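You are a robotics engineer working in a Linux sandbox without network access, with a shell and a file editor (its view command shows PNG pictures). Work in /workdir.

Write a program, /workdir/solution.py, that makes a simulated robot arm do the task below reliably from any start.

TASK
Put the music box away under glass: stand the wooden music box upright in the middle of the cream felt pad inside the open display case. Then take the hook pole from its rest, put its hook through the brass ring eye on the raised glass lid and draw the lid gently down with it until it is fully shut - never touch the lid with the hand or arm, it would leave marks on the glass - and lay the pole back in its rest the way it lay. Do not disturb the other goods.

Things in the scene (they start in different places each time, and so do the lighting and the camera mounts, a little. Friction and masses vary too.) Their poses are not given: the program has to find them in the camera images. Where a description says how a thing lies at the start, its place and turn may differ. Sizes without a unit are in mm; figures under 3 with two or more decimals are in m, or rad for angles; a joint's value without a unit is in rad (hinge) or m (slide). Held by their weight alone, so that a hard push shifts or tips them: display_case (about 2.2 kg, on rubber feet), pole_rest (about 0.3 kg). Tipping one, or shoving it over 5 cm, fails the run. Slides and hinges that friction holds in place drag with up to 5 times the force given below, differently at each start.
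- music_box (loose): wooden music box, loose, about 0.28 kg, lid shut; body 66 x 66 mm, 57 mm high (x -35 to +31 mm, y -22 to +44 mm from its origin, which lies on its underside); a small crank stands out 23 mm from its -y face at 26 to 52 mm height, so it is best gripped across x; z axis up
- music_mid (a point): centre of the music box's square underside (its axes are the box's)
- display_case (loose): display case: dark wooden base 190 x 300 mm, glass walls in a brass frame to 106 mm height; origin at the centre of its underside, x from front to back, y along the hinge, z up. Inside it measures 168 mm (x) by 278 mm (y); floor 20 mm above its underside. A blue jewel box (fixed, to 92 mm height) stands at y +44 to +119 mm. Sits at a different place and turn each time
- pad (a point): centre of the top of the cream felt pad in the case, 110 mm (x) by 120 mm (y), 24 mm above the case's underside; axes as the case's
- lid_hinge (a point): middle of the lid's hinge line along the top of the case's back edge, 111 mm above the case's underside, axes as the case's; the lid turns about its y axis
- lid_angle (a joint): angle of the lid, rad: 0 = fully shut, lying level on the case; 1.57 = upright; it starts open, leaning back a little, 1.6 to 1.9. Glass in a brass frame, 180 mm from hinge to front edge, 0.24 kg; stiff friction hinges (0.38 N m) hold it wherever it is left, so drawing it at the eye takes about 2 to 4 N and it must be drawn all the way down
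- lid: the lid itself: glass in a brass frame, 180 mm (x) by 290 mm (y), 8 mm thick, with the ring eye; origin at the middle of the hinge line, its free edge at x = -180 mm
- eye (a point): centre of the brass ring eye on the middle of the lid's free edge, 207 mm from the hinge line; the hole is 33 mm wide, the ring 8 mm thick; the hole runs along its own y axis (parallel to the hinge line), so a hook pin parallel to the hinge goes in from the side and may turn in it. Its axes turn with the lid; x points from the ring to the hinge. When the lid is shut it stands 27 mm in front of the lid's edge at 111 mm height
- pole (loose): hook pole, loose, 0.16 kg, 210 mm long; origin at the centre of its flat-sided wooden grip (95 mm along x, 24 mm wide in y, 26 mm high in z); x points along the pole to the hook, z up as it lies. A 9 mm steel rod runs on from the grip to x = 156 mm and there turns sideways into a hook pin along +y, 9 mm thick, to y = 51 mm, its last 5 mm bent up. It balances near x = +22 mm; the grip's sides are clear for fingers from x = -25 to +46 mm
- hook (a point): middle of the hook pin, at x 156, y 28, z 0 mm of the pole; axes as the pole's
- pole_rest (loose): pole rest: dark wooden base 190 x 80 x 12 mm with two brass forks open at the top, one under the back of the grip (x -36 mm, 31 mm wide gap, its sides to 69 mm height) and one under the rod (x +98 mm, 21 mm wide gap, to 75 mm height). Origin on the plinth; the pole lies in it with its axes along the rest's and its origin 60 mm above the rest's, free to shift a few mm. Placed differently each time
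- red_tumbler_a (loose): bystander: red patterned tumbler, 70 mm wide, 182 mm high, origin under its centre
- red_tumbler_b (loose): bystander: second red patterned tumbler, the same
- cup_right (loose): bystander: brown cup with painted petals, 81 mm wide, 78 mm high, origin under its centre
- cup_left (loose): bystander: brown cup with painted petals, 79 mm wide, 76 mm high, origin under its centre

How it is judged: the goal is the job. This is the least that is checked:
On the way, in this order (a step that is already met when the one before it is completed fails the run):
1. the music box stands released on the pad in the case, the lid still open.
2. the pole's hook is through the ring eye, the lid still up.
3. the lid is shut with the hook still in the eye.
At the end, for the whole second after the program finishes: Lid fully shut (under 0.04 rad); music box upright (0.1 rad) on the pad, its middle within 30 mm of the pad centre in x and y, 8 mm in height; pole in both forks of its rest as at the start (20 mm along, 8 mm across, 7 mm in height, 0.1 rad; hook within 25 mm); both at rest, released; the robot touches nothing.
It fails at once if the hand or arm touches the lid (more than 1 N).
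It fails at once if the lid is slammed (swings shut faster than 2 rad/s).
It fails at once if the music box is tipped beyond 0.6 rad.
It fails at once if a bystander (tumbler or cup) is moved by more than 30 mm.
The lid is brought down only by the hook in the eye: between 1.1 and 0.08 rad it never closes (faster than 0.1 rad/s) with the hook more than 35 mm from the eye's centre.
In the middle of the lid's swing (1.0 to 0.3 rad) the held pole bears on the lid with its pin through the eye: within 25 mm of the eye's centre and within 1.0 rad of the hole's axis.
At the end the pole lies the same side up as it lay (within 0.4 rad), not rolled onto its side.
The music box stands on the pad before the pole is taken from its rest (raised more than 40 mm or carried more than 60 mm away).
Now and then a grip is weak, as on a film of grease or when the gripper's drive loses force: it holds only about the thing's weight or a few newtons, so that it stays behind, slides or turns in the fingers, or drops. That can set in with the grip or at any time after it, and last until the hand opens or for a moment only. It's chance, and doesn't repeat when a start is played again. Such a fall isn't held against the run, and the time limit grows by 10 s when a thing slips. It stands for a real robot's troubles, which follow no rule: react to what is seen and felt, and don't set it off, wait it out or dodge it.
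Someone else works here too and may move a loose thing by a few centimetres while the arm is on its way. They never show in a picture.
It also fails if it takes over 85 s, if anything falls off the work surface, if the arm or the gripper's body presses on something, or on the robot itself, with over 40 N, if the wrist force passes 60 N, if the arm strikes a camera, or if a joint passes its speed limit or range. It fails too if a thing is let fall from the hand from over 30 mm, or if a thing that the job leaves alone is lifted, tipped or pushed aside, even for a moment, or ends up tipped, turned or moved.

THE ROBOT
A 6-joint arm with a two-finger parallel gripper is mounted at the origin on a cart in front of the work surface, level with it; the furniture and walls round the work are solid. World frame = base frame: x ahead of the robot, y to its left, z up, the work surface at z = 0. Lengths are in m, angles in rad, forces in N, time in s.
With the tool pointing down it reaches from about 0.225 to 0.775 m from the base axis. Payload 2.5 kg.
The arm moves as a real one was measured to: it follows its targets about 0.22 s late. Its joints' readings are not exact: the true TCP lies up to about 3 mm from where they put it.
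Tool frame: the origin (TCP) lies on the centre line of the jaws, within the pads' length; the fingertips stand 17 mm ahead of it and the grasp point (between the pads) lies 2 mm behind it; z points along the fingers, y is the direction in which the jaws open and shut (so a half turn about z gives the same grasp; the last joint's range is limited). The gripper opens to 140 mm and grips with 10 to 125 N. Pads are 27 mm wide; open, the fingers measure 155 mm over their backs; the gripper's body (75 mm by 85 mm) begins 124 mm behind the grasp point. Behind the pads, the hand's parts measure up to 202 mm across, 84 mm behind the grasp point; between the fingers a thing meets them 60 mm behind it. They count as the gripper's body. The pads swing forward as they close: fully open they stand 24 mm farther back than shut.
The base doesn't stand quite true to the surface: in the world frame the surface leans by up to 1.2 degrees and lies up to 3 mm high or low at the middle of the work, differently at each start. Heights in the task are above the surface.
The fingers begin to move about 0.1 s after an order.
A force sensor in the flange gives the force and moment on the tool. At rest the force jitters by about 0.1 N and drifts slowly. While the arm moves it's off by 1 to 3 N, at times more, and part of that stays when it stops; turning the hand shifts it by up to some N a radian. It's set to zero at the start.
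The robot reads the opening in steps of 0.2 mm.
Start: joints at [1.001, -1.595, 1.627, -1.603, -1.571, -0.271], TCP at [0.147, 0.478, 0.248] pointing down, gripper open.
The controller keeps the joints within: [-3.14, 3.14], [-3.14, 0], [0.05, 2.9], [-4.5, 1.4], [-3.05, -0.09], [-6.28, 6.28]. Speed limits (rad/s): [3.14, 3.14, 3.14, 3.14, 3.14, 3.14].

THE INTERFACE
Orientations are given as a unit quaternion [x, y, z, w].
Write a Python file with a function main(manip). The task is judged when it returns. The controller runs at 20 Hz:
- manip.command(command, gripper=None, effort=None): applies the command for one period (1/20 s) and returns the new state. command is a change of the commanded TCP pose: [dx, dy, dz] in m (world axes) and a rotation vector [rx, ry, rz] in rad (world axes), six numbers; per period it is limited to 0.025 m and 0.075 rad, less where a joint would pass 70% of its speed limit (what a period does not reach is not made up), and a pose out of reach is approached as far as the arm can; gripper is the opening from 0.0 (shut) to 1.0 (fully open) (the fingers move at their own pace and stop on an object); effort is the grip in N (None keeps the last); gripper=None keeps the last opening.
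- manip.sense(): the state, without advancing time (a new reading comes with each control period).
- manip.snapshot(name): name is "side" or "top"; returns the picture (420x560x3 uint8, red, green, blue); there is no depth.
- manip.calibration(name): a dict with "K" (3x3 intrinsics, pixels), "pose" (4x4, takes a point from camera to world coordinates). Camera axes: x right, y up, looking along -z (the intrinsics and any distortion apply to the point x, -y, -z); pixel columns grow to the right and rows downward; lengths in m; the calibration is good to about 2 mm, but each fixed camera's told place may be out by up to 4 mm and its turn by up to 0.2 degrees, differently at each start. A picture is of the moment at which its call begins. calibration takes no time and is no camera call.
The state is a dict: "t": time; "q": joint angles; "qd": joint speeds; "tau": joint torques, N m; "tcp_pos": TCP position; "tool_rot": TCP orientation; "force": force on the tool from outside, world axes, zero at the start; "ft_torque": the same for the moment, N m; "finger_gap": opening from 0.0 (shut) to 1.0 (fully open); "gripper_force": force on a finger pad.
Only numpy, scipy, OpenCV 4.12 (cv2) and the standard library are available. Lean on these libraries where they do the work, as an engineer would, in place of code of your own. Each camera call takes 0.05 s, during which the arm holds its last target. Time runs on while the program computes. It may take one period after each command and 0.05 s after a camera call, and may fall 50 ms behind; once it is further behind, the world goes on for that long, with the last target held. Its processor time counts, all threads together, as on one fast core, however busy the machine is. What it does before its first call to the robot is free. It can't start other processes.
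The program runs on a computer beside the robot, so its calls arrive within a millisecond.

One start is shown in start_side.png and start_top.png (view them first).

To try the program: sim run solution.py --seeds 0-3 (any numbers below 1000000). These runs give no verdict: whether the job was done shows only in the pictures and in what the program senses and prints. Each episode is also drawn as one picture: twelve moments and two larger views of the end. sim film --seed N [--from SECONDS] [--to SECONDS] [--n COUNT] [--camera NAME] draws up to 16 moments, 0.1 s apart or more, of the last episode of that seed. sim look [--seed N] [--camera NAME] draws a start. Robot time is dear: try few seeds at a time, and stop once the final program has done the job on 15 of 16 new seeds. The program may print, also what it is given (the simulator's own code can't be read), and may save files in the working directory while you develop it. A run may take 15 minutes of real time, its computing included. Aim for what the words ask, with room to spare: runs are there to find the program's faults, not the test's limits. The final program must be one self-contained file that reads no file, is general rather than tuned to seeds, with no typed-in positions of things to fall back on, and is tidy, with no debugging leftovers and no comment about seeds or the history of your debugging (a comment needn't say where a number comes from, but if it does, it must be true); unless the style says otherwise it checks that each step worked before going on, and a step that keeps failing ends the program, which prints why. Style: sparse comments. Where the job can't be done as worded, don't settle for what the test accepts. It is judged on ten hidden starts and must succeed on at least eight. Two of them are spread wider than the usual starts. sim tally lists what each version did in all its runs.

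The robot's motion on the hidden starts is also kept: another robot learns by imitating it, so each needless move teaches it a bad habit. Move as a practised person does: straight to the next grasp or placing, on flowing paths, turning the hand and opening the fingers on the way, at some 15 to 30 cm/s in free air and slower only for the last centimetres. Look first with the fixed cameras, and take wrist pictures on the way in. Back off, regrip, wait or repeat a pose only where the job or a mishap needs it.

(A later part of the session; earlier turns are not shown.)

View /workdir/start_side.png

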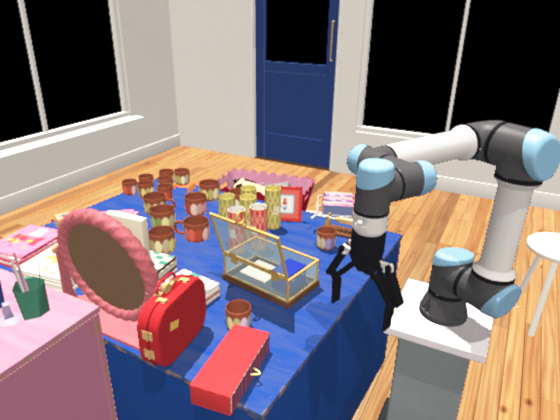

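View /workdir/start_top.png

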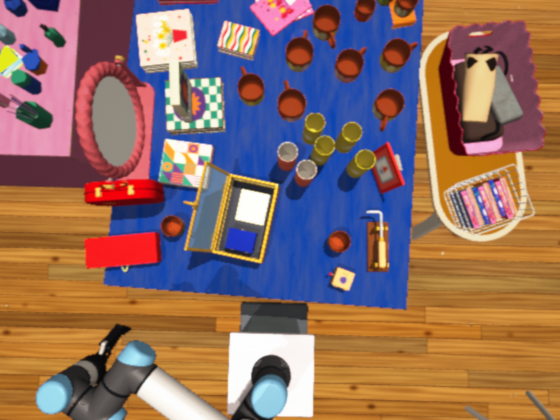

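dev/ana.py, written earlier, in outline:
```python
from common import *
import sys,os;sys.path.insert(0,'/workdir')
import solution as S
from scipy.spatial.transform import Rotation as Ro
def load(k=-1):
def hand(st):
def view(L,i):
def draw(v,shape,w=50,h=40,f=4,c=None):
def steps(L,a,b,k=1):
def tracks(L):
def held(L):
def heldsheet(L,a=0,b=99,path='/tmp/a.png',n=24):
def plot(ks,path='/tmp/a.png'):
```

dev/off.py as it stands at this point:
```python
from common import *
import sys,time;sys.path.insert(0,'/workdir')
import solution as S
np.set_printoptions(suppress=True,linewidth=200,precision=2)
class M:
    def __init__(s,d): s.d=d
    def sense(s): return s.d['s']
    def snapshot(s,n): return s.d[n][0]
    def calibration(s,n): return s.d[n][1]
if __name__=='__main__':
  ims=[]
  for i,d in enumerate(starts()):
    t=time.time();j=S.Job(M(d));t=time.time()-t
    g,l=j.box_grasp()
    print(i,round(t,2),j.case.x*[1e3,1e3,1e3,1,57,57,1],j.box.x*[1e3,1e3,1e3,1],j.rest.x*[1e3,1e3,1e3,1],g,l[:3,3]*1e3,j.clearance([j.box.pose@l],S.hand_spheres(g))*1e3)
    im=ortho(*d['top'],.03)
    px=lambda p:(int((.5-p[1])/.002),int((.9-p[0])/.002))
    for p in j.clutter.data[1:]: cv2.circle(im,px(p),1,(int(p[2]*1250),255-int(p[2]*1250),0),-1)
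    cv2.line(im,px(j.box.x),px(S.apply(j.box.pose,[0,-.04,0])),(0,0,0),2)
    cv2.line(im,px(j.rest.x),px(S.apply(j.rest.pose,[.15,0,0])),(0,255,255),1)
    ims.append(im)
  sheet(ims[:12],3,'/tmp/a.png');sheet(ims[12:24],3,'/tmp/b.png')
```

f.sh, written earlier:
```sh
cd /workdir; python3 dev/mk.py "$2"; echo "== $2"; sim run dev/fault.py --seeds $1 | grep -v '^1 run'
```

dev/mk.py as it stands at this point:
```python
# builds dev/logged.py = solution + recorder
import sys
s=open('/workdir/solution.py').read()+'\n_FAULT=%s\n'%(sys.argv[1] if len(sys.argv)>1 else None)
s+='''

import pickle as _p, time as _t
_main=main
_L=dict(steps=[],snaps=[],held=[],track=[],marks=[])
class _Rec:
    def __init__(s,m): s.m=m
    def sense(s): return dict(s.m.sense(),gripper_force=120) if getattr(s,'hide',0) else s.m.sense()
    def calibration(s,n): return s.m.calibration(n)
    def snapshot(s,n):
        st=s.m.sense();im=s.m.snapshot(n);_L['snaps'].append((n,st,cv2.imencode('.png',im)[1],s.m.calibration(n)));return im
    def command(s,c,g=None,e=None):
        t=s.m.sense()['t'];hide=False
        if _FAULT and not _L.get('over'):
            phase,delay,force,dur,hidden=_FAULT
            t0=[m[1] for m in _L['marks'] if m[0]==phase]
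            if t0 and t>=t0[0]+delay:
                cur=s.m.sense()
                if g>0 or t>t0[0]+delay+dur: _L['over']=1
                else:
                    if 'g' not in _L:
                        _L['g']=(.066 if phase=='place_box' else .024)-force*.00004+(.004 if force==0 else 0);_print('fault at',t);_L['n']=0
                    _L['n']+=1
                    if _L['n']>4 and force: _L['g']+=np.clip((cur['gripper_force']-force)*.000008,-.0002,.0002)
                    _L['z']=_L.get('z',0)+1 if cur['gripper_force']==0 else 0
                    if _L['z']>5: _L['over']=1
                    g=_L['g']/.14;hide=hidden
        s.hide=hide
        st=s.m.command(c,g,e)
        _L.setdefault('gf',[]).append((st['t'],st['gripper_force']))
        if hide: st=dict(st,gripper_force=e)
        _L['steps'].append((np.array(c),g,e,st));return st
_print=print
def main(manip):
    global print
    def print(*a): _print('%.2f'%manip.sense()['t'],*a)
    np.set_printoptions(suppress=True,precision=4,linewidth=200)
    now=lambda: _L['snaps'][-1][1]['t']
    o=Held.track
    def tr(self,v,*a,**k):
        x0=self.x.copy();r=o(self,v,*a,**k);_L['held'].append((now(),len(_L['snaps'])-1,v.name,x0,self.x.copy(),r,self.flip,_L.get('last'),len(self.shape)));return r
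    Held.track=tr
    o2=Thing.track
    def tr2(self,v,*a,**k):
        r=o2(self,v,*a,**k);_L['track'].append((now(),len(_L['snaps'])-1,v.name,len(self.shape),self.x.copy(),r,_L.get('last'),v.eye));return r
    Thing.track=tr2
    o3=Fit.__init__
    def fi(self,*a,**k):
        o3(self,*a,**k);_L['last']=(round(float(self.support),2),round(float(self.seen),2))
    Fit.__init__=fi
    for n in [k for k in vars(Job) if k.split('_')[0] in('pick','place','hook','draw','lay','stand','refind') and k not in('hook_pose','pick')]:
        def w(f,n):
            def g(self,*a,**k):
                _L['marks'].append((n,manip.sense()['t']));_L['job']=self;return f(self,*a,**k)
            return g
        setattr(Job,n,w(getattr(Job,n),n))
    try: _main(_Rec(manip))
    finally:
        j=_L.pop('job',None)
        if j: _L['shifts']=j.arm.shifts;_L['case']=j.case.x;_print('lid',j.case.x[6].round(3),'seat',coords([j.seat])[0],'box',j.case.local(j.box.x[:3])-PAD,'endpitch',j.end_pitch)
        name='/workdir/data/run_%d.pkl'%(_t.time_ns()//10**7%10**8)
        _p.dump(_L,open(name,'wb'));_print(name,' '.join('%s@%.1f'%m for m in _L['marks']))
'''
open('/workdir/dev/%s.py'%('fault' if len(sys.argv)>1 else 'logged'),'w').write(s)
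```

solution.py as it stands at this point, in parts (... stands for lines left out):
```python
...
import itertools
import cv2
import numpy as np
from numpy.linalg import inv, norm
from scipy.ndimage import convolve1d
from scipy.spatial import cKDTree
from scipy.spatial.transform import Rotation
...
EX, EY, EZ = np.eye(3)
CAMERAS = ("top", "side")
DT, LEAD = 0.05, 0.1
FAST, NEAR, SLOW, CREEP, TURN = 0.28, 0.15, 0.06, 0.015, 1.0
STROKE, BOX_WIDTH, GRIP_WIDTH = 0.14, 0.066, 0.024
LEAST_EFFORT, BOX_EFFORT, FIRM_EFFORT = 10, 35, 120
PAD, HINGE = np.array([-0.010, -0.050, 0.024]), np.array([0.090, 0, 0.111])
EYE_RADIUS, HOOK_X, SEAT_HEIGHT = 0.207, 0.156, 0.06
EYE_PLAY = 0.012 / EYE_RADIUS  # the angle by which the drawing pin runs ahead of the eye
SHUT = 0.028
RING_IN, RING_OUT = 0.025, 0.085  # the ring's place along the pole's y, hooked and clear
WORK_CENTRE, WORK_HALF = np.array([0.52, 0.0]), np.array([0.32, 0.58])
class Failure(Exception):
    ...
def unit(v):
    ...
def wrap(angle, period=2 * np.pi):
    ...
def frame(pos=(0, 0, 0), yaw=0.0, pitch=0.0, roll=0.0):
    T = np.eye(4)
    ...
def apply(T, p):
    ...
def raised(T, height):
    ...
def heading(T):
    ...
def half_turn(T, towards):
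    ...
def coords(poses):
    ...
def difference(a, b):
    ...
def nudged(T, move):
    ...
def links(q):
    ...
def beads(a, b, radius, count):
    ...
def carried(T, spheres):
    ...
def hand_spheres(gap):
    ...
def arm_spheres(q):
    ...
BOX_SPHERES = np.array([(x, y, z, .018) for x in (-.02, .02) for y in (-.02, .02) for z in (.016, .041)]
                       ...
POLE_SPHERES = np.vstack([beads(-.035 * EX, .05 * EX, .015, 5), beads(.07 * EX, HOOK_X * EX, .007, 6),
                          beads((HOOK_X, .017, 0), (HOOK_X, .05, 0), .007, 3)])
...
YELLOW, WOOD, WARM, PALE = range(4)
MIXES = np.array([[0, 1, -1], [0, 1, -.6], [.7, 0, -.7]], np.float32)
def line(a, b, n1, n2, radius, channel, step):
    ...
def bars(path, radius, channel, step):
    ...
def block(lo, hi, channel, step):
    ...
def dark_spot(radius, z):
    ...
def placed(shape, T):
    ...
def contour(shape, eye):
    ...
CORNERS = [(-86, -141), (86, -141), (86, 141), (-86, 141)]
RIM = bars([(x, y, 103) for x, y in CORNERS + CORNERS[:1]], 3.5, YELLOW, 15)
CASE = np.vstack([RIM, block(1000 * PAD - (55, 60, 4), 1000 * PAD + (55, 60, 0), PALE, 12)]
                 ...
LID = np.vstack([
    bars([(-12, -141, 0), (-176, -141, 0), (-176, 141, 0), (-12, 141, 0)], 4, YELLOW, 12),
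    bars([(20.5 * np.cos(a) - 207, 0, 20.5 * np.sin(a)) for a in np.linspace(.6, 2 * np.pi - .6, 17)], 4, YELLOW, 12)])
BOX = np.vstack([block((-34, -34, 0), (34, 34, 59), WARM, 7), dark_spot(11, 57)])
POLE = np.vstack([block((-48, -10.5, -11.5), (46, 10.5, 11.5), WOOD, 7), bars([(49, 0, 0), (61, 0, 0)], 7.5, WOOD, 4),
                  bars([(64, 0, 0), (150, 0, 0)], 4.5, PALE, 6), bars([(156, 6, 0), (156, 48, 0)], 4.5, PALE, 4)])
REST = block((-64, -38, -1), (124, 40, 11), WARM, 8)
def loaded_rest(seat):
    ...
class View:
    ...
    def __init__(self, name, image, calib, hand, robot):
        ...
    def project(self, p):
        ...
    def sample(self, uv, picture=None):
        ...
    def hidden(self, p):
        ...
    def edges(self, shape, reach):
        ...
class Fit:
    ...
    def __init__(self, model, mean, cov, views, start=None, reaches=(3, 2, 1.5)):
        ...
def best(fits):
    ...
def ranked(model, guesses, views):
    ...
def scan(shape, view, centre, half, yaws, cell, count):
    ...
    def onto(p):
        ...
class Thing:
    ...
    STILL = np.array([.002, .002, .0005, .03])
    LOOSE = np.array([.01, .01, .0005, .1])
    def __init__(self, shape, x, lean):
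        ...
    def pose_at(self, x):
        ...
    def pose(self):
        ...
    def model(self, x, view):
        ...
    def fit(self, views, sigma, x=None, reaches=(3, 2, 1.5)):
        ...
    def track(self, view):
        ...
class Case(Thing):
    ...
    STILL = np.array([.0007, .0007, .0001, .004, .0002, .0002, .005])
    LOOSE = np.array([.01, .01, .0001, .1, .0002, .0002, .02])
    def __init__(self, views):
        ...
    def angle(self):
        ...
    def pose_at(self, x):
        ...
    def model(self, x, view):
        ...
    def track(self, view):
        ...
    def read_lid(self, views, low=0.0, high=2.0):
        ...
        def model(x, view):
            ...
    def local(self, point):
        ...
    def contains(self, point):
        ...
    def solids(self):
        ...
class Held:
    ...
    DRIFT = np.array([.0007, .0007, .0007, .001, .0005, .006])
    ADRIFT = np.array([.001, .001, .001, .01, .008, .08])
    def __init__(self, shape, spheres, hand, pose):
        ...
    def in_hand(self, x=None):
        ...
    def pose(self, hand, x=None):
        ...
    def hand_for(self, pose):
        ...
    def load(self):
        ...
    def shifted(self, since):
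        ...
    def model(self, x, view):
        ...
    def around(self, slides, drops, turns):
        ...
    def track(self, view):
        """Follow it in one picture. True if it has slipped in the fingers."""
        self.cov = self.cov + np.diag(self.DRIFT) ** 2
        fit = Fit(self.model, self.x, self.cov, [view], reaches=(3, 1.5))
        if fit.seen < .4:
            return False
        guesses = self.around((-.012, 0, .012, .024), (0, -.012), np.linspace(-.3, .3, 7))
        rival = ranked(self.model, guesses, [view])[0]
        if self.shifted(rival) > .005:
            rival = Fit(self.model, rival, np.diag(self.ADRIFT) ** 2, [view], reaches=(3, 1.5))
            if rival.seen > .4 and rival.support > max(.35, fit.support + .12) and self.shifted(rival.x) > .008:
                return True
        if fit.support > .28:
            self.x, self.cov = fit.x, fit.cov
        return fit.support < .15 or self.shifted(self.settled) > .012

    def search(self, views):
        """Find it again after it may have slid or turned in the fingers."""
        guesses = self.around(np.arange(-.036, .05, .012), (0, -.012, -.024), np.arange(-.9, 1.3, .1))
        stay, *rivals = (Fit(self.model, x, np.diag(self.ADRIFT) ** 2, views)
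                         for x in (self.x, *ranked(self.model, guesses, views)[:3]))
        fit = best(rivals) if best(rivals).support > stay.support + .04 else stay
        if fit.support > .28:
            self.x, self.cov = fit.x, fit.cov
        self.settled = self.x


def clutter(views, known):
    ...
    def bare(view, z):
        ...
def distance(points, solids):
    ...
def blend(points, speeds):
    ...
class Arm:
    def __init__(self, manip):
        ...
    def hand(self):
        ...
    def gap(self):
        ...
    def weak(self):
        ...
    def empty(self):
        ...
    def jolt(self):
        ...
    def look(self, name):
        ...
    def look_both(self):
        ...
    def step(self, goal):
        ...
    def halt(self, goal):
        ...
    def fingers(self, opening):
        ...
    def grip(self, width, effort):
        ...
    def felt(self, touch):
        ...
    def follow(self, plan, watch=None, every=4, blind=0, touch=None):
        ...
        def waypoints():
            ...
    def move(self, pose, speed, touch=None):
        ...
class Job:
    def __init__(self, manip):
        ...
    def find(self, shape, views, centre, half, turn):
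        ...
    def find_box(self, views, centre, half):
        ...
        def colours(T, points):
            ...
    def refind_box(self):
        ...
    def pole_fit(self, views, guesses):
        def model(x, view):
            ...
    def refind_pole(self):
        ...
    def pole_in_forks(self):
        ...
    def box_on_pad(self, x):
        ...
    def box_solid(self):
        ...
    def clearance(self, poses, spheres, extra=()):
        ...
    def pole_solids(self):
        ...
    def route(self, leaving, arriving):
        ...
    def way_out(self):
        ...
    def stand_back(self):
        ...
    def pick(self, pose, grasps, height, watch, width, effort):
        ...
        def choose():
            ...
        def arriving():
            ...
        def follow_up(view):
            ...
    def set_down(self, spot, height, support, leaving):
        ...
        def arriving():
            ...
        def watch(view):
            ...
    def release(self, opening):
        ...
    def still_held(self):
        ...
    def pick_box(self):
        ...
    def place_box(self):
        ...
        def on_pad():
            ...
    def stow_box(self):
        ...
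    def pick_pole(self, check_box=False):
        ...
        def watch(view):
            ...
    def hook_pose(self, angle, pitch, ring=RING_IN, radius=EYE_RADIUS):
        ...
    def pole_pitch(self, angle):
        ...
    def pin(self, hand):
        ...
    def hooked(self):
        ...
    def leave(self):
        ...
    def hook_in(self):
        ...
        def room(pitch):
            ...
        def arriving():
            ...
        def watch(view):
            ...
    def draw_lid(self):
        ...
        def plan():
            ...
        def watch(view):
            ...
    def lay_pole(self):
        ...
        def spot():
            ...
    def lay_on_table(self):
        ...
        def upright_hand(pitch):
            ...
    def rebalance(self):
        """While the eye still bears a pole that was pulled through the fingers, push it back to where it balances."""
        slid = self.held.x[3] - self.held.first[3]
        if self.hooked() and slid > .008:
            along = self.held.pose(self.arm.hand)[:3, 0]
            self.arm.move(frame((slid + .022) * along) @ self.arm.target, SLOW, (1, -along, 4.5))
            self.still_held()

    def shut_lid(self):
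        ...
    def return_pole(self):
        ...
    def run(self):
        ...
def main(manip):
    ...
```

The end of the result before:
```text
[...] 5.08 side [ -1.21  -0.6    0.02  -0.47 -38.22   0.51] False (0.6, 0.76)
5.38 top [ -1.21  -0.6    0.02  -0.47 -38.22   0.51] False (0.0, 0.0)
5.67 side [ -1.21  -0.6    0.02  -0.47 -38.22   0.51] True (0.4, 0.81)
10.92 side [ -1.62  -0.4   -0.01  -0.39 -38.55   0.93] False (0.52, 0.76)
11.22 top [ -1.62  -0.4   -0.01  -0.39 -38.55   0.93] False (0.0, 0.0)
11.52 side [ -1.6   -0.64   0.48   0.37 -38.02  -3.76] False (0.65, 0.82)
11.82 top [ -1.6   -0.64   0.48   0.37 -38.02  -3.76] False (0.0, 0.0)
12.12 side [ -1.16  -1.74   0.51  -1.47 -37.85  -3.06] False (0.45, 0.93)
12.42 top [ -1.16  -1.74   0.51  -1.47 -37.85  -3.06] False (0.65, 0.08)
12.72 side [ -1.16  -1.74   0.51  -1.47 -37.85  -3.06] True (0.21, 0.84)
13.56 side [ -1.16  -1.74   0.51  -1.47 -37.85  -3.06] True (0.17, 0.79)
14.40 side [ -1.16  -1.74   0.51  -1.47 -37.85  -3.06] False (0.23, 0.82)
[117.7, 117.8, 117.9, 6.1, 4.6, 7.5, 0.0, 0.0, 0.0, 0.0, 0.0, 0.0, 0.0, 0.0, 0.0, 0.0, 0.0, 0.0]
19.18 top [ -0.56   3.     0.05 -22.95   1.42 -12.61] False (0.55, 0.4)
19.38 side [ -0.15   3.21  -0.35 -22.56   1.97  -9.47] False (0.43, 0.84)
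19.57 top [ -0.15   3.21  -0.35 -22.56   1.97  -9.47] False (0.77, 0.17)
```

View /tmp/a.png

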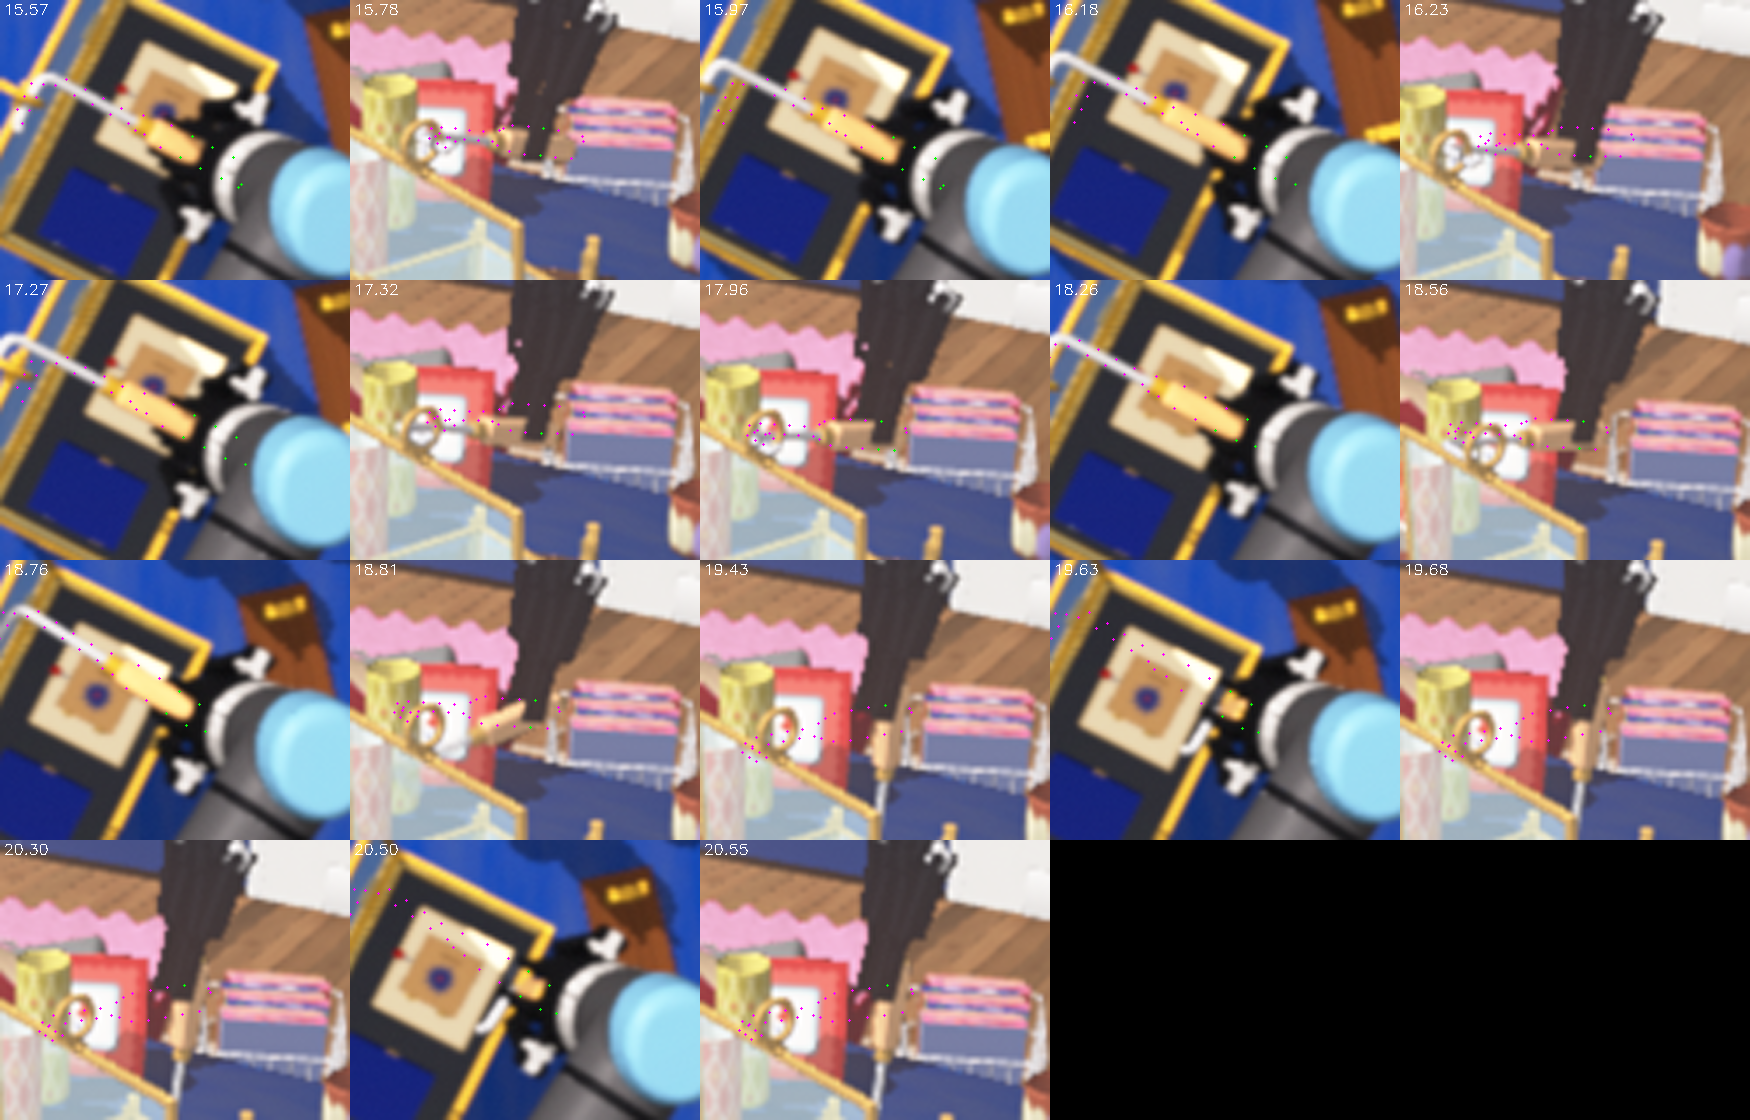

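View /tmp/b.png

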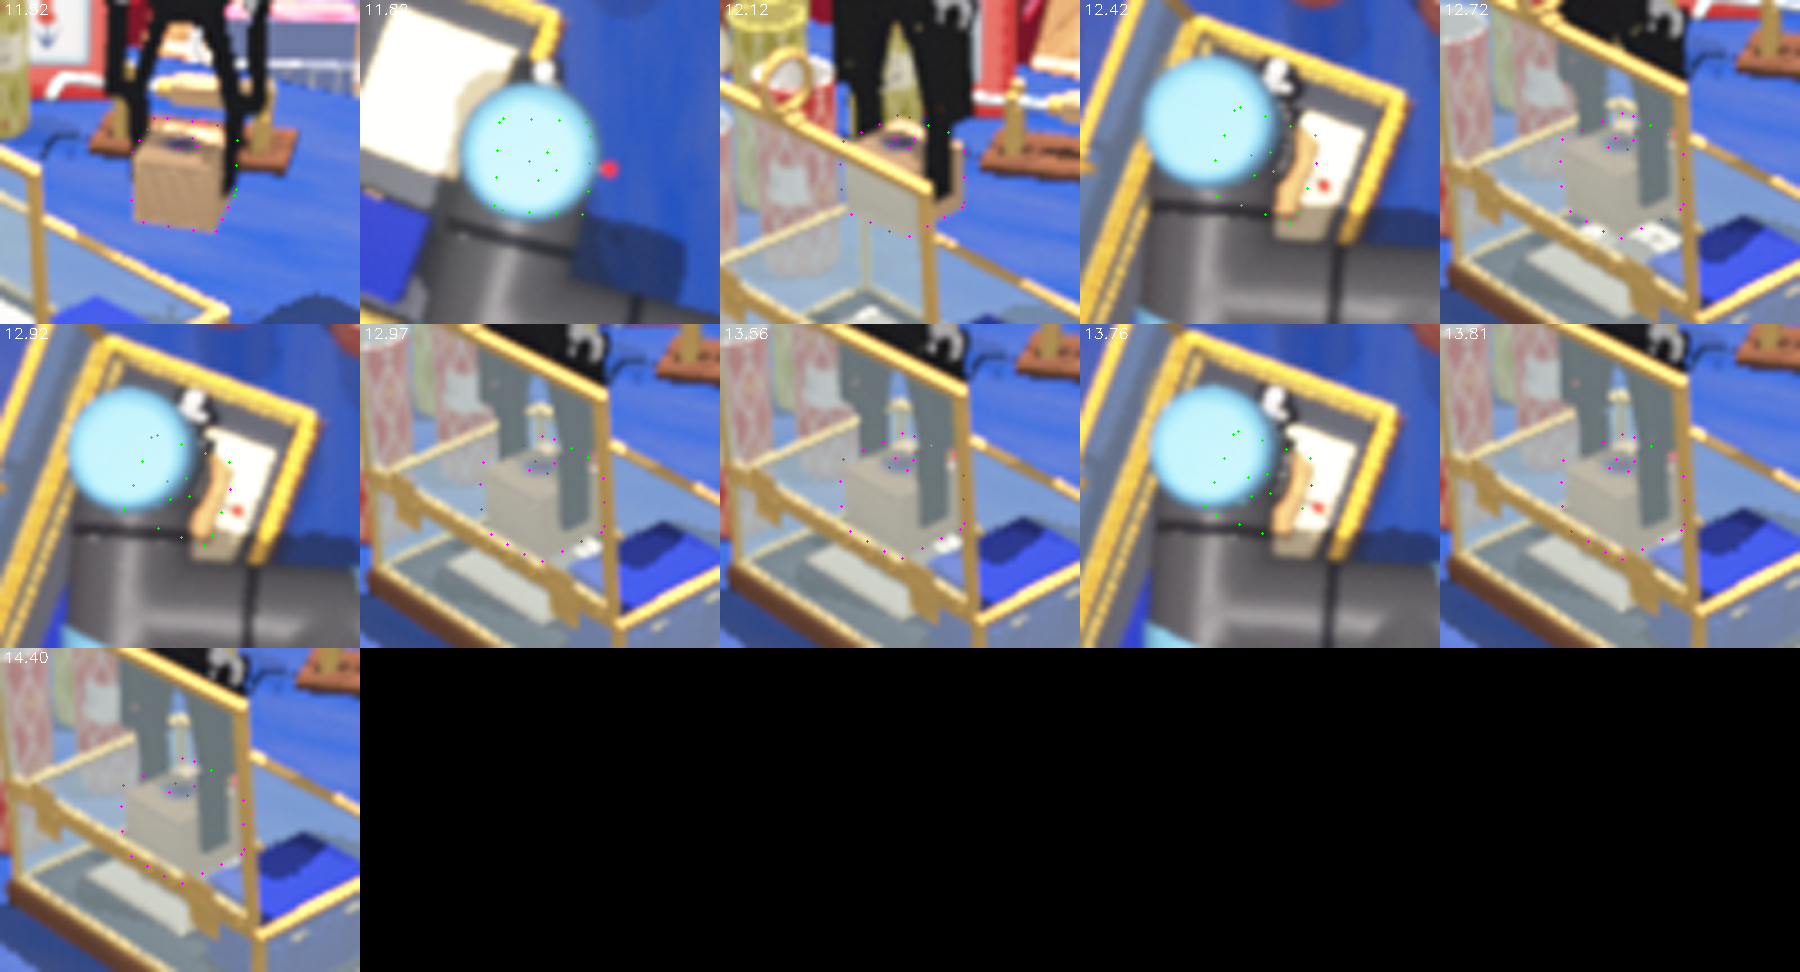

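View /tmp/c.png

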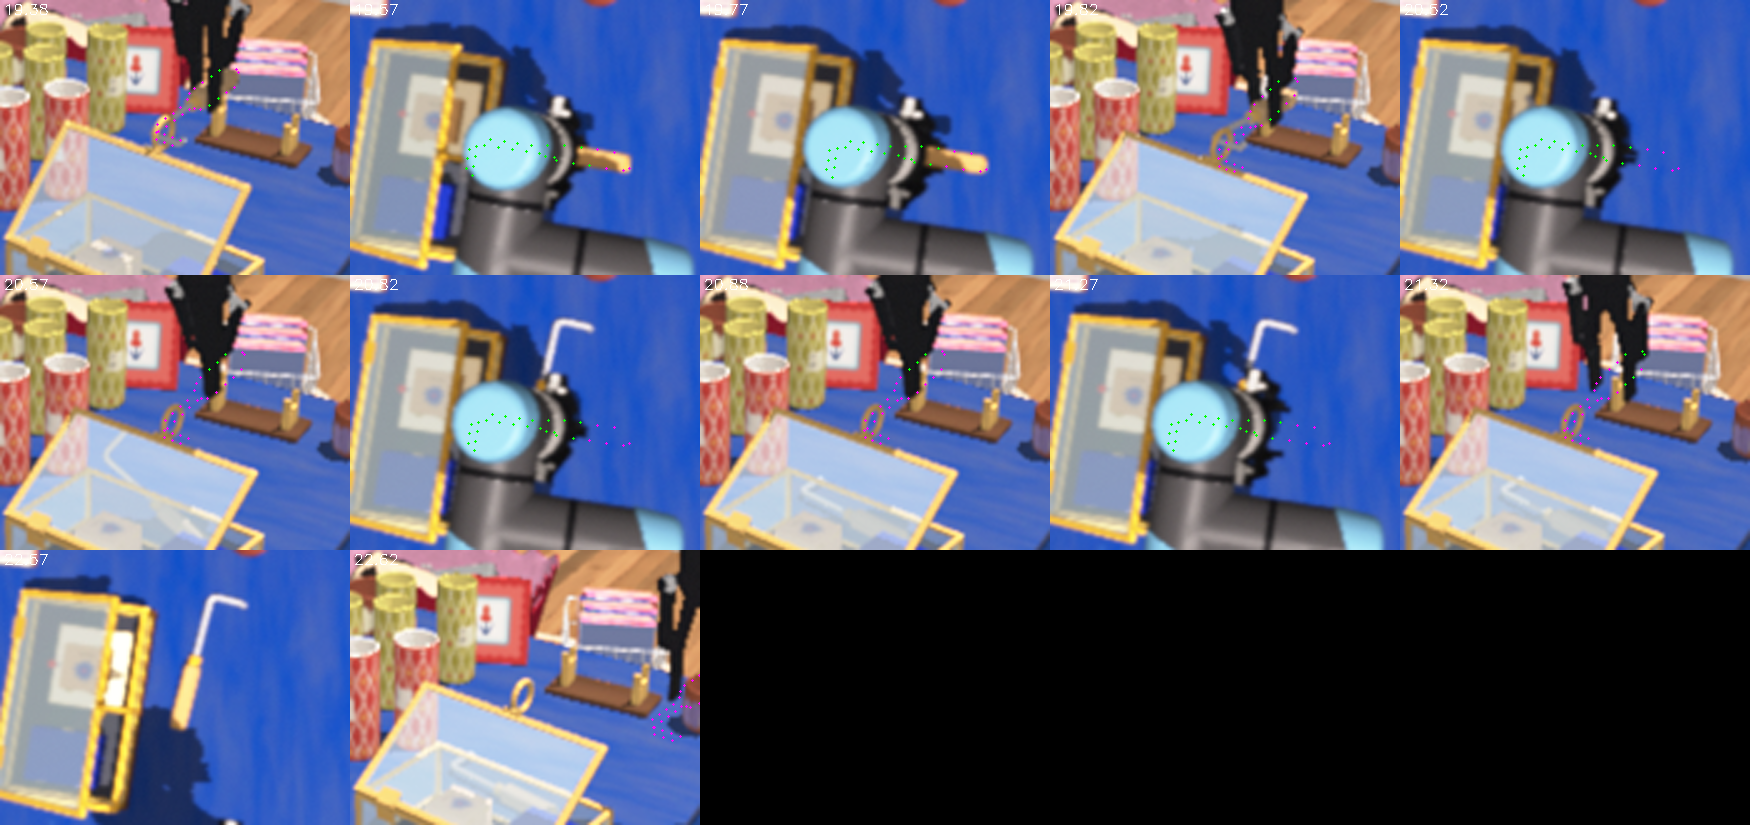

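```bash
cd /workdir; python3 - <<'E'
s=open('solution.py').read()
def rep(a,b,n=1):
    global s
    assert s.count(a)>=1,a
    s=s.replace(a,b)
rep('''        guesses = self.around((-.012, 0, .012, .024), (0, -.012), np.linspace(-.3, .3, 7))
''','''        guesses = self.around((-.012, 0, .012, .024), (0, -.012), np.linspace(-.3, .3, 7))
        if fit.support < .2:
            guesses += self.around((0, .015), (0,), np.arange(-.9, 2, .1))
''')
rep("return fit.support < .15 or self.shifted(self.settled) > .012","return self.shifted(self.settled) > .012")
a=s.index("        guesses = self.around(np.arange(-.036");b=s.index("        if fit.support > .28:\n            self.x, self.cov = fit.x, fit.cov\n        self.settled")
s=s[:a]+'''        cov = np.diag(self.ADRIFT) ** 2
        fit = Fit(self.model, self.x, cov, views)
        for turns in (np.arange(-.4, .45, .1), np.arange(-1.2, 2.2, .1)):
            guesses = ranked(self.model, self.around(np.arange(-.036, .05, .012), (.012, 0, -.012), turns), views)
            rival = best(Fit(self.model, x, cov, views) for x in guesses[:3])
            if rival.support > fit.support + .04:
                fit = rival
            if fit.support > .42:
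                break
'''+s[b:]
rep('''            along = self.held.pose(self.arm.hand)[:3, 0]
            self.arm.move(frame((slid + .022) * along) @ self.arm.target, SLOW, (1, -along, 4.5))
''','''            along = self.held.pose(self.arm.hand)[:3, 0]
            push = slid if self.arm.weak else min(slid, .015 + max(1.9 - self.case.angle, 0) * EYE_RADIUS)
            self.arm.move(frame((push + .022) * along) @ self.arm.target, SLOW, (1, -along, 7))
''')
open('solution.py','w').write(s)
m=open('dev/mk.py').read()
m=m.replace("if _L['n']>4 and force:","if _L['n']>3 and force and not _L.get('frozen') and abs(cur['gripper_force']-force)<.15*force: _L['frozen']=1\n                    if _L['n']>3 and force and not _L.get('frozen'):").replace("-force*.00004+","-force*.00004-.00003+")
open('dev/mk.py','w').write(m)
E
bash dev/f.sh 11 "('draw_lid',-0,2.2,99,True)";  bash dev/f.sh 14 "('draw_lid',2.2,3.5,99,True)"
```

```text
== ('draw_lid',-0,2.2,99,True)
seed 11: ran (35.92 s, 1.12 s of it while the program computed)
  peaks (forces smoothed over 0.04 s; joint_speed as a share of its limit): {'wrist_N': 18.13, 'joint_speed': 0.36}
  printed:
    fault at 15.1
    16.15 shutting the lid: slip
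    34.53 done: box on the pad, lid shut, pole in its rest
    lid 0.007 seat [-0.0001  0.0003  0.0603 -0.0042 -0.0065  0.0477] box [ 0.0003 -0.0005 -0.    ] endpitch 0.45
    /workdir/data/run_21652359.pkl pick_box@0.9 place_box@5.2 pick_pole@8.8 hook_in@11.7 draw_lid@15.1 lay_pole@18.1 pick_pole@21.9 hook_in@23.0 draw_lid@26.4 lay_pole@30.0 refind_pole@34.4
seed 11 drawn, picture: /workdir/pics/film_48_11.png
== ('draw_lid',2.2,3.5,99,True)
seed 14: ran (38.48 s, 1.02 s of it while the program computed)
  peaks (forces smoothed over 0.04 s; joint_speed as a share of its limit): {'wrist_N': 23.8, 'joint_speed': 0.28}
  printed:
    fault at 19.375
    19.82 shutting the lid: the lid does not follow
    37.11 done: box on the pad, lid shut, pole in its rest
    lid 0.01 seat [-0.0009  0.0009  0.0594 -0.0097 -0.0065  0.0158] box [-0.0013 -0.0005 -0.    ] endpitch 0.45
    /workdir/data/run_21660743.pkl pick_box@0.9 place_box@4.8 pick_pole@9.0 hook_in@12.8 draw_lid@17.2 lay_pole@20.1 pick_pole@24.0 hook_in@25.9 draw_lid@29.8 lay_pole@32.0 refind_pole@37.0
seed 14 drawn, picture: /workdir/pics/film_49_14.png
```

```bash
cd /workdir; python3 - <<'E'
m=open('dev/mk.py').read()
m=m.replace("hidden=_FAULT","hidden=_FAULT[:5]").replace("    o=Held.track\n","    if _FAULT and len(_FAULT)>5: Job.rebalance=lambda s:None\n    o=Held.track\n")
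open('dev/mk.py','w').write(m)
E
bash dev/f.sh 11 "('draw_lid',-0,2.2,99,True,1)";  bash dev/f.sh 15 "('hook_in',0,0.5,99,True)"; bash dev/f.sh 16 "('place_box',1.0,1.2,0.4,True)"
cd dev; cat > t6.py <<'E'
from ana import *
from off import M
rng=np.random.default_rng(0)
for k in (21561786,21556825,21557682,21557993,21566167,21572613,21575627):
    L=load(k);m=dict(L['marks'])
    d={n:(cv2.imdecode(p,1),c) for n,st,p,c in L['snaps'][:2]};d['s']=L['snaps'][0][1];j=S.Job(M(d));out=[]
    for name,th,shape,a,b in(('box',j.box,S.BOX,'pick_box','place_box'),('case',j.case,S.RIM,'place_box','pick_pole'),('loaded',j.rest,j.rest.shape,'pick_pole','hook_in'),('case',j.case,S.RIM,'hook_in','draw_lid'),('rest',j.rest,S.REST,'lay_pole','refind_pole')):
        x0=th.x.copy();th.shape=shape;s=''
        for i,sn in enumerate(L['snaps']):
            if m[a]<sn[1]['t']<m[b]:
                an=rng.uniform(0,6.3);th.x=x0.copy();th.x[:2]+=rng.uniform(.015,.04)*np.array([np.cos(an),np.sin(an)]);th.x[3]+=rng.uniform(-.1,.1)
                r=th.track(view(L,i));e=np.linalg.norm(th.x[:2]-x0[:2])*1e3
                s+=(str(min(int(e),9)) if r else '.')
        th.x=x0;out.append(name+':'+s)
    print(*out)
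E
OMP_NUM_THREADS=1 python3 t6.py
```

```text
== ('draw_lid',-0,2.2,99,True,1)
seed 11: ran (47.68 s, 2.43 s of it while the program computed)
  peaks (forces smoothed over 0.04 s; joint_speed as a share of its limit): {'wrist_N': 18.09, 'joint_speed': 0.36}
  printed:
    fault at 15.1167
    16.17 shutting the lid: slip
    16.95 laying the pole down: slip
    18.34 laying the pole down: slip
    19.43 laying the pole down: slip
    46.31 done: box on the pad, lid shut, pole in its rest
    lid 0.007 seat [-0.0003  0.0001  0.0603 -0.0012 -0.007   0.0501] box [ 0.0003 -0.0004 -0.    ] endpitch 0.45
    /workdir/data/run_21678331.pkl pick_box@1.0 place_box@5.2 pick_pole@8.9 hook_in@11.7 draw_lid@15.1 lay_pole@16.4 lay_on_table@19.9 refind_pole@27.9 stand_back@28.0 pick_pole@31.1 hook_in@34.2 draw_lid@38.3 lay_pole@41.8 refind_pole@46.2
seed 11 drawn, picture: /workdir/pics/film_50_11.png
== ('hook_in',0,0.5,99,True)
seed 15: ran (30.22 s, 1.07 s of it while the program computed)
  peaks (forces smoothed over 0.04 s; joint_speed as a share of its limit): {'wrist_N': 18.03, 'joint_speed': 0.51}
  printed:
    fault at 12.075
    13.38 shutting the lid: weak grip
    16.32 shutting the lid: weak grip
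    28.87 done: box on the pad, lid shut, pole in its rest
    lid -0.001 seat [-0.      0.0001  0.0588 -0.0052 -0.009   0.0116] box [ 0.0005 -0.0004 -0.    ] endpitch 0.45
    /workdir/data/run_21690069.pkl pick_box@1.0 place_box@5.0 pick_pole@8.9 hook_in@12.1 refind_pole@13.8 pick_pole@13.9 hook_in@15.7 hook_in@16.6 draw_lid@20.2 lay_pole@24.0 refind_pole@28.8
seed 15 drawn, picture: /workdir/pics/film_51_15.png
== ('place_box',1.0,1.2,0.4,True)
seed 16: ran (26.95 s, 1.15 s of it while the program computed)
  peaks (forces smoothed over 0.04 s; joint_speed as a share of its limit): {'wrist_N': 11.45, 'joint_speed': 0.25}; upsets: ['music_box was moved 20 mm at 2.7 s']
  printed:
    fault at 5.675
    6.33 carrying the music box: weak grip
    25.57 done: box on the pad, lid shut, pole in its rest
    lid 0.007 seat [-0.0013  0.002   0.0592 -0.0319 -0.0089  0.0129] box [ 0.0007 -0.0005  0.    ] endpitch 0.45
    /workdir/data/run_21695339.pkl pick_box@0.9 place_box@4.7 pick_pole@8.9 hook_in@12.4 draw_lid@16.7 lay_pole@20.5 refind_pole@25.5
seed 16 drawn, picture: /workdir/pics/film_52_16.png
box:01020109. case:0.0.0.0. loaded:040414. case:0.0.0.0.0.0.0.0 rest:030302.2.
box:0301030..9. case:0.0.1.0. loaded:000101.1 case:0.0.0.0.0.0.0. rest:111110.0.
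box:01040304.4 case:0.0.1.0. loaded:030303. case:0.0.0.0.1.1.1. rest:020202.2
box:0.050505.5 case:1.1.0.0.0 loaded:000111. case:0.0.0.0.0.0.0.0. rest:1112.2.1.
box:0.0.0101.2 case:0.0.0.0. loaded:010101.3 case:0.0.0.0.0.0.1.0 rest:010212.3
box:00000000.9. case:0.0.0.0. loaded:000100.1 case:0.0.0.0.0.0.0.0 rest:010100.1.0
box:02010199. case:0.0.0.0.0 loaded:030202.2 case:0.0.0.0.0.0.1.0 rest:030302.3.2
```

```bash
cd /workdir/dev; python3 -c "
from ana import *
fs=sorted(glob.glob('/workdir/data/run_*.pkl'),key=os.path.getmtime)[8:]
for f in fs:
    L=pickle.load(open(f,'rb'));m=L['marks']
    if m[-1][0]!='refind_pole' or 'lay_on_table' in dict(m): continue
    st=[s[3] for s in L['steps']];t=np.array([s['t'] for s in st]);g=np.array([s['finger_gap']*140 for s in st])
    i=np.flatnonzero((g<25)&(t>dict(m)['pick_pole']))
    A,B=hand(st[i[0]-1]),hand(st[i[-1]+1]);D=np.linalg.inv(A)@B
    F=np.array([s['force'] for s in st])@A[:3,:3]
    gf=[(s[3]['gripper_force']/s[2]) for s in L['steps'] if s[1]==0 and s[3]['gripper_force']>0]
    print(f[-12:-4],D[:3,3]*1e3,S.coords([D])[0,3:]*1e3,'grasp Fy',(F[i[0]+2]-F[i[0]-3]).round(1),'lay',(F[i[-1]-6]-F[i[-1]-25]).round(1),np.percentile(gf,3).round(2))
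L=load(21690069);steps(L,15.9,16.8)
L=load(21678331);crops(L,19.4,34,None,n=20,w=60,h=50,f=3,k=1);steps(L,23,28,4)"; sim film --seed 11 --from 22 --to 34 --n 12
```

View /tmp/a.png

```text
21556825 [2.04 3.   2.37] [-5.74 15.08 -0.34] grasp Fy [-0.9  1.2  6.6] lay [-0.6  1.7  2.6] 0.5
21557682 [-2.91 -1.44  0.82] [-2.92 12.9  -0.61] grasp Fy [-0.4  0.4  5.2] lay [0.2 1.6 3. ] 0.98
21557993 [-5.43  0.75  0.81] [-0.59 13.44 -0.39] grasp Fy [-0.4  0.2  6.3] lay [-1.3 -0.7  3.3] 0.98
21561786 [-2.39 -3.67  1.58] [-5.87 19.59  0.01] grasp Fy [0.1 0.1 5. ] lay [-0.9  0.7 -0.1] 0.98
21564838 [3.54 2.51 0.83] [-4.51 13.06 -0.43] grasp Fy [-0.1  0.4  6.1] lay [-0.3  0.6  2.8] 0.24
21566167 [1.12 0.86 1.3 ] [-6.32 18.74 -0.38] grasp Fy [-0.6  0.6  5.4] lay [-0.5  1.7  0.1] 0.98
21572613 [0.3  3.67 1.5 ] [-1.51 19.13 -0.12] grasp Fy [-0.7  1.2  6.6] lay [ 0.1  0.1 -0.6] 0.98
21575627 [2.49 3.71 1.09] [ -3.74 -14.04   0.03] grasp Fy [-0.1 -0.3  4.7] lay [-1.8 -0.2  0.1] 0.98
21587814 [-3.92 -1.09  0.56] [ 1.5   9.19 -0.66] grasp Fy [-0.1  0.5  5.7] lay [-0.1  1.2  2.6] 0.98
21629193 [-4.31  1.37  1.09] [-2.59 12.35  0.05] grasp Fy [-0.1  0.2  4.5] lay [ 0.3  0.2 -0.9] 0.98
21652359 [ 0.54 -2.66  1.15] [-1.78 15.5  -0.49] grasp Fy [-0.2 -0.   6.9] lay [-0.   1.7  1.6] 0.98
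21660743 [ 0.37 -3.06  0.54] [-1.25  8.15 -0.59] grasp Fy [-0.6  0.6  5.7] lay [-0.8  1.9  1.4] 0.98
21690069 [-3.8  -4.51  3.39] [-25.27   6.45   3.76] grasp Fy [-0.3 -0.6  5.4] lay [-1.   0.9  2.9] 0.98
21695339 [-3.19  4.04  1.13] [10.44 15.72 -0.31] grasp Fy [-0.   0.6  5.9] lay [-0.6  1.1  1.8] 0.98
15.93 [ 0.  -0.   3.9] [ 537.35 -289.89   51.43] [ 0. -0.  0.] gap 20.2 gf 117 [ 1.77 -3.59 -1.68] [-0.08  0.03 -0.08]
15.97 [0.  0.  4.9] [ 537.21 -289.79   52.34] [ 0.   -0.    0.01] gap 20.2 gf 117 [ 1.71 -3.48 -0.97] [-0.04  0.02 -0.08]
16.02 [-0.    0.    8.24] [ 537.18 -289.73   54.16] [ 0.   -0.    0.01] gap 20.2 gf 117 [ 0.8  -3.87 -1.6 ] [ 0.09  0.03 -0.07]
16.12 [0.01 0.13 8.15] [ 537.24 -289.75   60.79] [ 0.   -0.    0.01] gap 20.2 gf 117 [ 1.25 -2.66 -1.72] [ 0.05  0.03 -0.08]
16.18 [0.05 0.84 5.28] [ 537.3  -289.78   64.68] [ 0.   -0.    0.01] gap 22.9 gf 36 [ 1.4  -2.87 -2.09] [ 0.07  0.06 -0.09]
16.23 [ -0.09  -0.63 -14.74] [ 537.33 -289.66   69.05] [ 0.   -0.    0.01] gap 23.6 gf 14 [ 1.65 -2.71 -1.66] [ 0.07  0.06 -0.09]
16.27 [0. 0. 0.] [ 537.56 -289.72   72.87] [ 0. -0.  0.] gap 19.7 gf 122 [ 1.81 -2.95  0.7 ] [ 0.07  0.02 -0.1 ]
16.32 [0. 0. 0.] [ 537.65 -289.74   73.9 ] [ 0. -0.  0.] gap 19.7 gf 121 [ 1.49 -2.94 -0.45] [ 0.07  0.02 -0.11]
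16.57 [0. 0. 0.] [ 537.26 -289.43   71.45] [ 0.   -0.    0.01] gap 19.7 gf 121 [ 1.26 -3.23 -1.33] [ 0.07  0.03 -0.1 ]
16.62 [0.   0.   0.63] [ 537.25 -289.42   71.23] [ 0.   -0.    0.01] gap 19.7 gf 121 [ 1.05 -3.21 -1.49] [ 0.08  0.01 -0.1 ]
16.67 [0.   0.   1.44] [ 537.24 -289.42   71.13] [ 0.   -0.    0.01] gap 19.7 gf 121 [ 1.13 -3.45 -0.91] [ 0.08  0.01 -0.1 ]
16.72 [0.   0.   2.65] [ 537.21 -289.39   71.22] [ 0.   -0.    0.01] gap 19.7 gf 121 [ 1.23 -3.07 -1.04] [ 0.09  0.04 -0.11]
16.77 [0.  0.  3.9] [ 537.19 -289.38   71.71] [ 0.   -0.    0.01] gap 19.7 gf 121 [ 0.99 -3.07 -1.26] [ 0.08  0.01 -0.1 ]
23.18 [ 1.69  0.4  -2.45] [ 655.94 -337.75  204.98] [0.23 0.   0.  ] gap 23.9 gf 10 [-2.4   1.58 -1.03] [-0.01 -0.03  0.02]
23.38 [ 1.69  0.4  -2.45] [ 662.7  -336.15  195.21] [0.23 0.   0.  ] gap 23.9 gf 10 [-2.08  2.13 -1.34] [-0.02 -0.02  0.03]
23.57 [ 0.15  0.04 -1.85] [ 669.48 -334.97  186.37] [ 0.23 -0.   -0.  ] gap 23.9 gf 10 [-3.82  0.88  8.9 ] [-0.2   0.68  0.06]
23.77 [-3.28 -0.76 -0.53] [ 672.23 -334.38  178.31] [ 0.23 -0.   -0.  ] gap 23.9 gf 10 [-3.76  0.57  7.5 ] [-0.21  0.55  0.04]
23.98 [-2.84 -0.66 -0.71] [ 665.04 -335.96  173.75] [ 0.23 -0.   -0.  ] gap 23.9 gf 10 [-2.71  0.93  5.65] [-0.17  0.47  0.03]
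24.18 [-2.73 -0.63 -1.04] [ 654.01 -338.3   170.23] [ 0.23 -0.   -0.  ] gap 23.9 gf 10 [-2.54  1.95  0.52] [-0.    0.07  0.03]
24.38 [-2.65 -0.61 -1.28] [ 642.93 -340.76  166.28] [0.23 0.   0.  ] gap 23.9 gf 10 [-1.69  2.24 -1.07] [ 0.04 -0.04  0.02]
24.57 [-2.64 -0.61 -1.27] [ 632.18 -343.23  161.58] [0.23 0.   0.  ] gap 23.9 gf 10 [-1.94  1.16 -1.03] [ 0.03 -0.05  0.03]
24.77 [-2.42 -0.56 -1.67] [ 621.61 -345.7   156.51] [0.23 0.   0.  ] gap 23.9 gf 10 [-2.06  1.38 -0.19] [-0.01 -0.07  0.02]
24.98 [-2.39 -0.55 -1.74] [ 611.56 -348.03  150.49] [0.23 0.   0.  ] gap 23.9 gf 10 [-2.4   1.74 -0.57] [-0.   -0.05  0.02]
25.18 [-2.3  -0.53 -1.83] [ 601.91 -350.26  143.7 ] [0.23 0.   0.  ] gap 23.9 gf 10 [-1.32  0.53 -1.12] [ 0.   -0.06  0.02]
25.38 [-2.02 -0.47 -2.18] [ 592.58 -352.43  136.55] [0.23 0.   0.  ] gap 23.9 gf 10 [-2.46  1.27 -1.18] [ 0.01 -0.05  0.03]
25.57 [-2.04 -0.47 -2.15] [ 584.02 -354.41  128.42] [0.23 0.   0.  ] gap 23.9 gf 10 [-1.74  1.69 -0.47] [ 0.01 -0.04  0.02]
25.77 [-1.81 -0.42 -2.34] [ 575.84 -356.3   119.85] [0.23 0.   0.  ] gap 23.9 gf 10 [-1.65  1.95 -0.52] [ 0.01 -0.06  0.03]
25.98 [-1.57 -0.37 -2.54] [ 568.23 -358.08  110.82] [0.23 0.   0.  ] gap 23.9 gf 10 [-2.48  1.06 -0.62] [ 0.01 -0.06  0.02]
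26.18 [-1.6  -0.37 -2.51] [ 561.5  -359.63  101.03] [0.23 0.   0.  ] gap 23.9 gf 10 [-1.81  1.55 -0.33] [-0.01 -0.06  0.04]
26.38 [-1.22 -0.28 -2.72] [ 555.12 -361.1    90.99] [0.23 0.   0.  ] gap 23.9 gf 10 [-1.9   0.91 -0.76] [-0.   -0.06  0.02]
26.57 [-1.11 -0.26 -2.78] [ 549.62 -362.38   80.46] [0.23 0.   0.  ] gap 23.9 gf 10 [-2.    1.35 -0.86] [-0.   -0.05  0.02]
26.77 [-1.08 -0.25 -2.78] [ 544.93 -363.45   69.47] [0.23 0.   0.  ] gap 23.9 gf 10 [-1.37  1.85 -0.63] [ 0.   -0.05  0.02]
26.98 [-0.84 -0.19 -2.88] [ 540.53 -364.48   58.36] [0.23 0.   0.  ] gap 23.9 gf 10 [-1.73  1.68 -0.89] [-0.   -0.05  0.02]
27.18 [-0.66 -0.15 -2.25] [ 536.78 -365.34   47.04] [0.23 0.   0.  ] gap 23.9 gf 10 [-0.97  1.41 -0.75] [-0.   -0.06  0.02]
27.38 [0.04 0.01 0.14] [ 534.05 -366.01   37.63] [ 0.23 -0.   -0.  ] gap 23.9 gf 10 [-1.33  2.99  4.89] [ 0.61 -0.12  0.01]
27.57 [0. 0. 0.] [ 533.22 -366.27   34.49] [ 0.23 -0.   -0.  ] gap 23.9 gf 10 [-1.58  3.09  5.56] [ 0.62 -0.22  0.02]
27.77 [0. 0. 0.] [ 532.76 -366.28   33.7 ] [ 0.23 -0.   -0.  ] gap 46.2 gf 0 [-2.23  1.55  0.27] [-0.01 -0.01  0.02]
picture: /workdir/dev/pics/part_0_11.png
```

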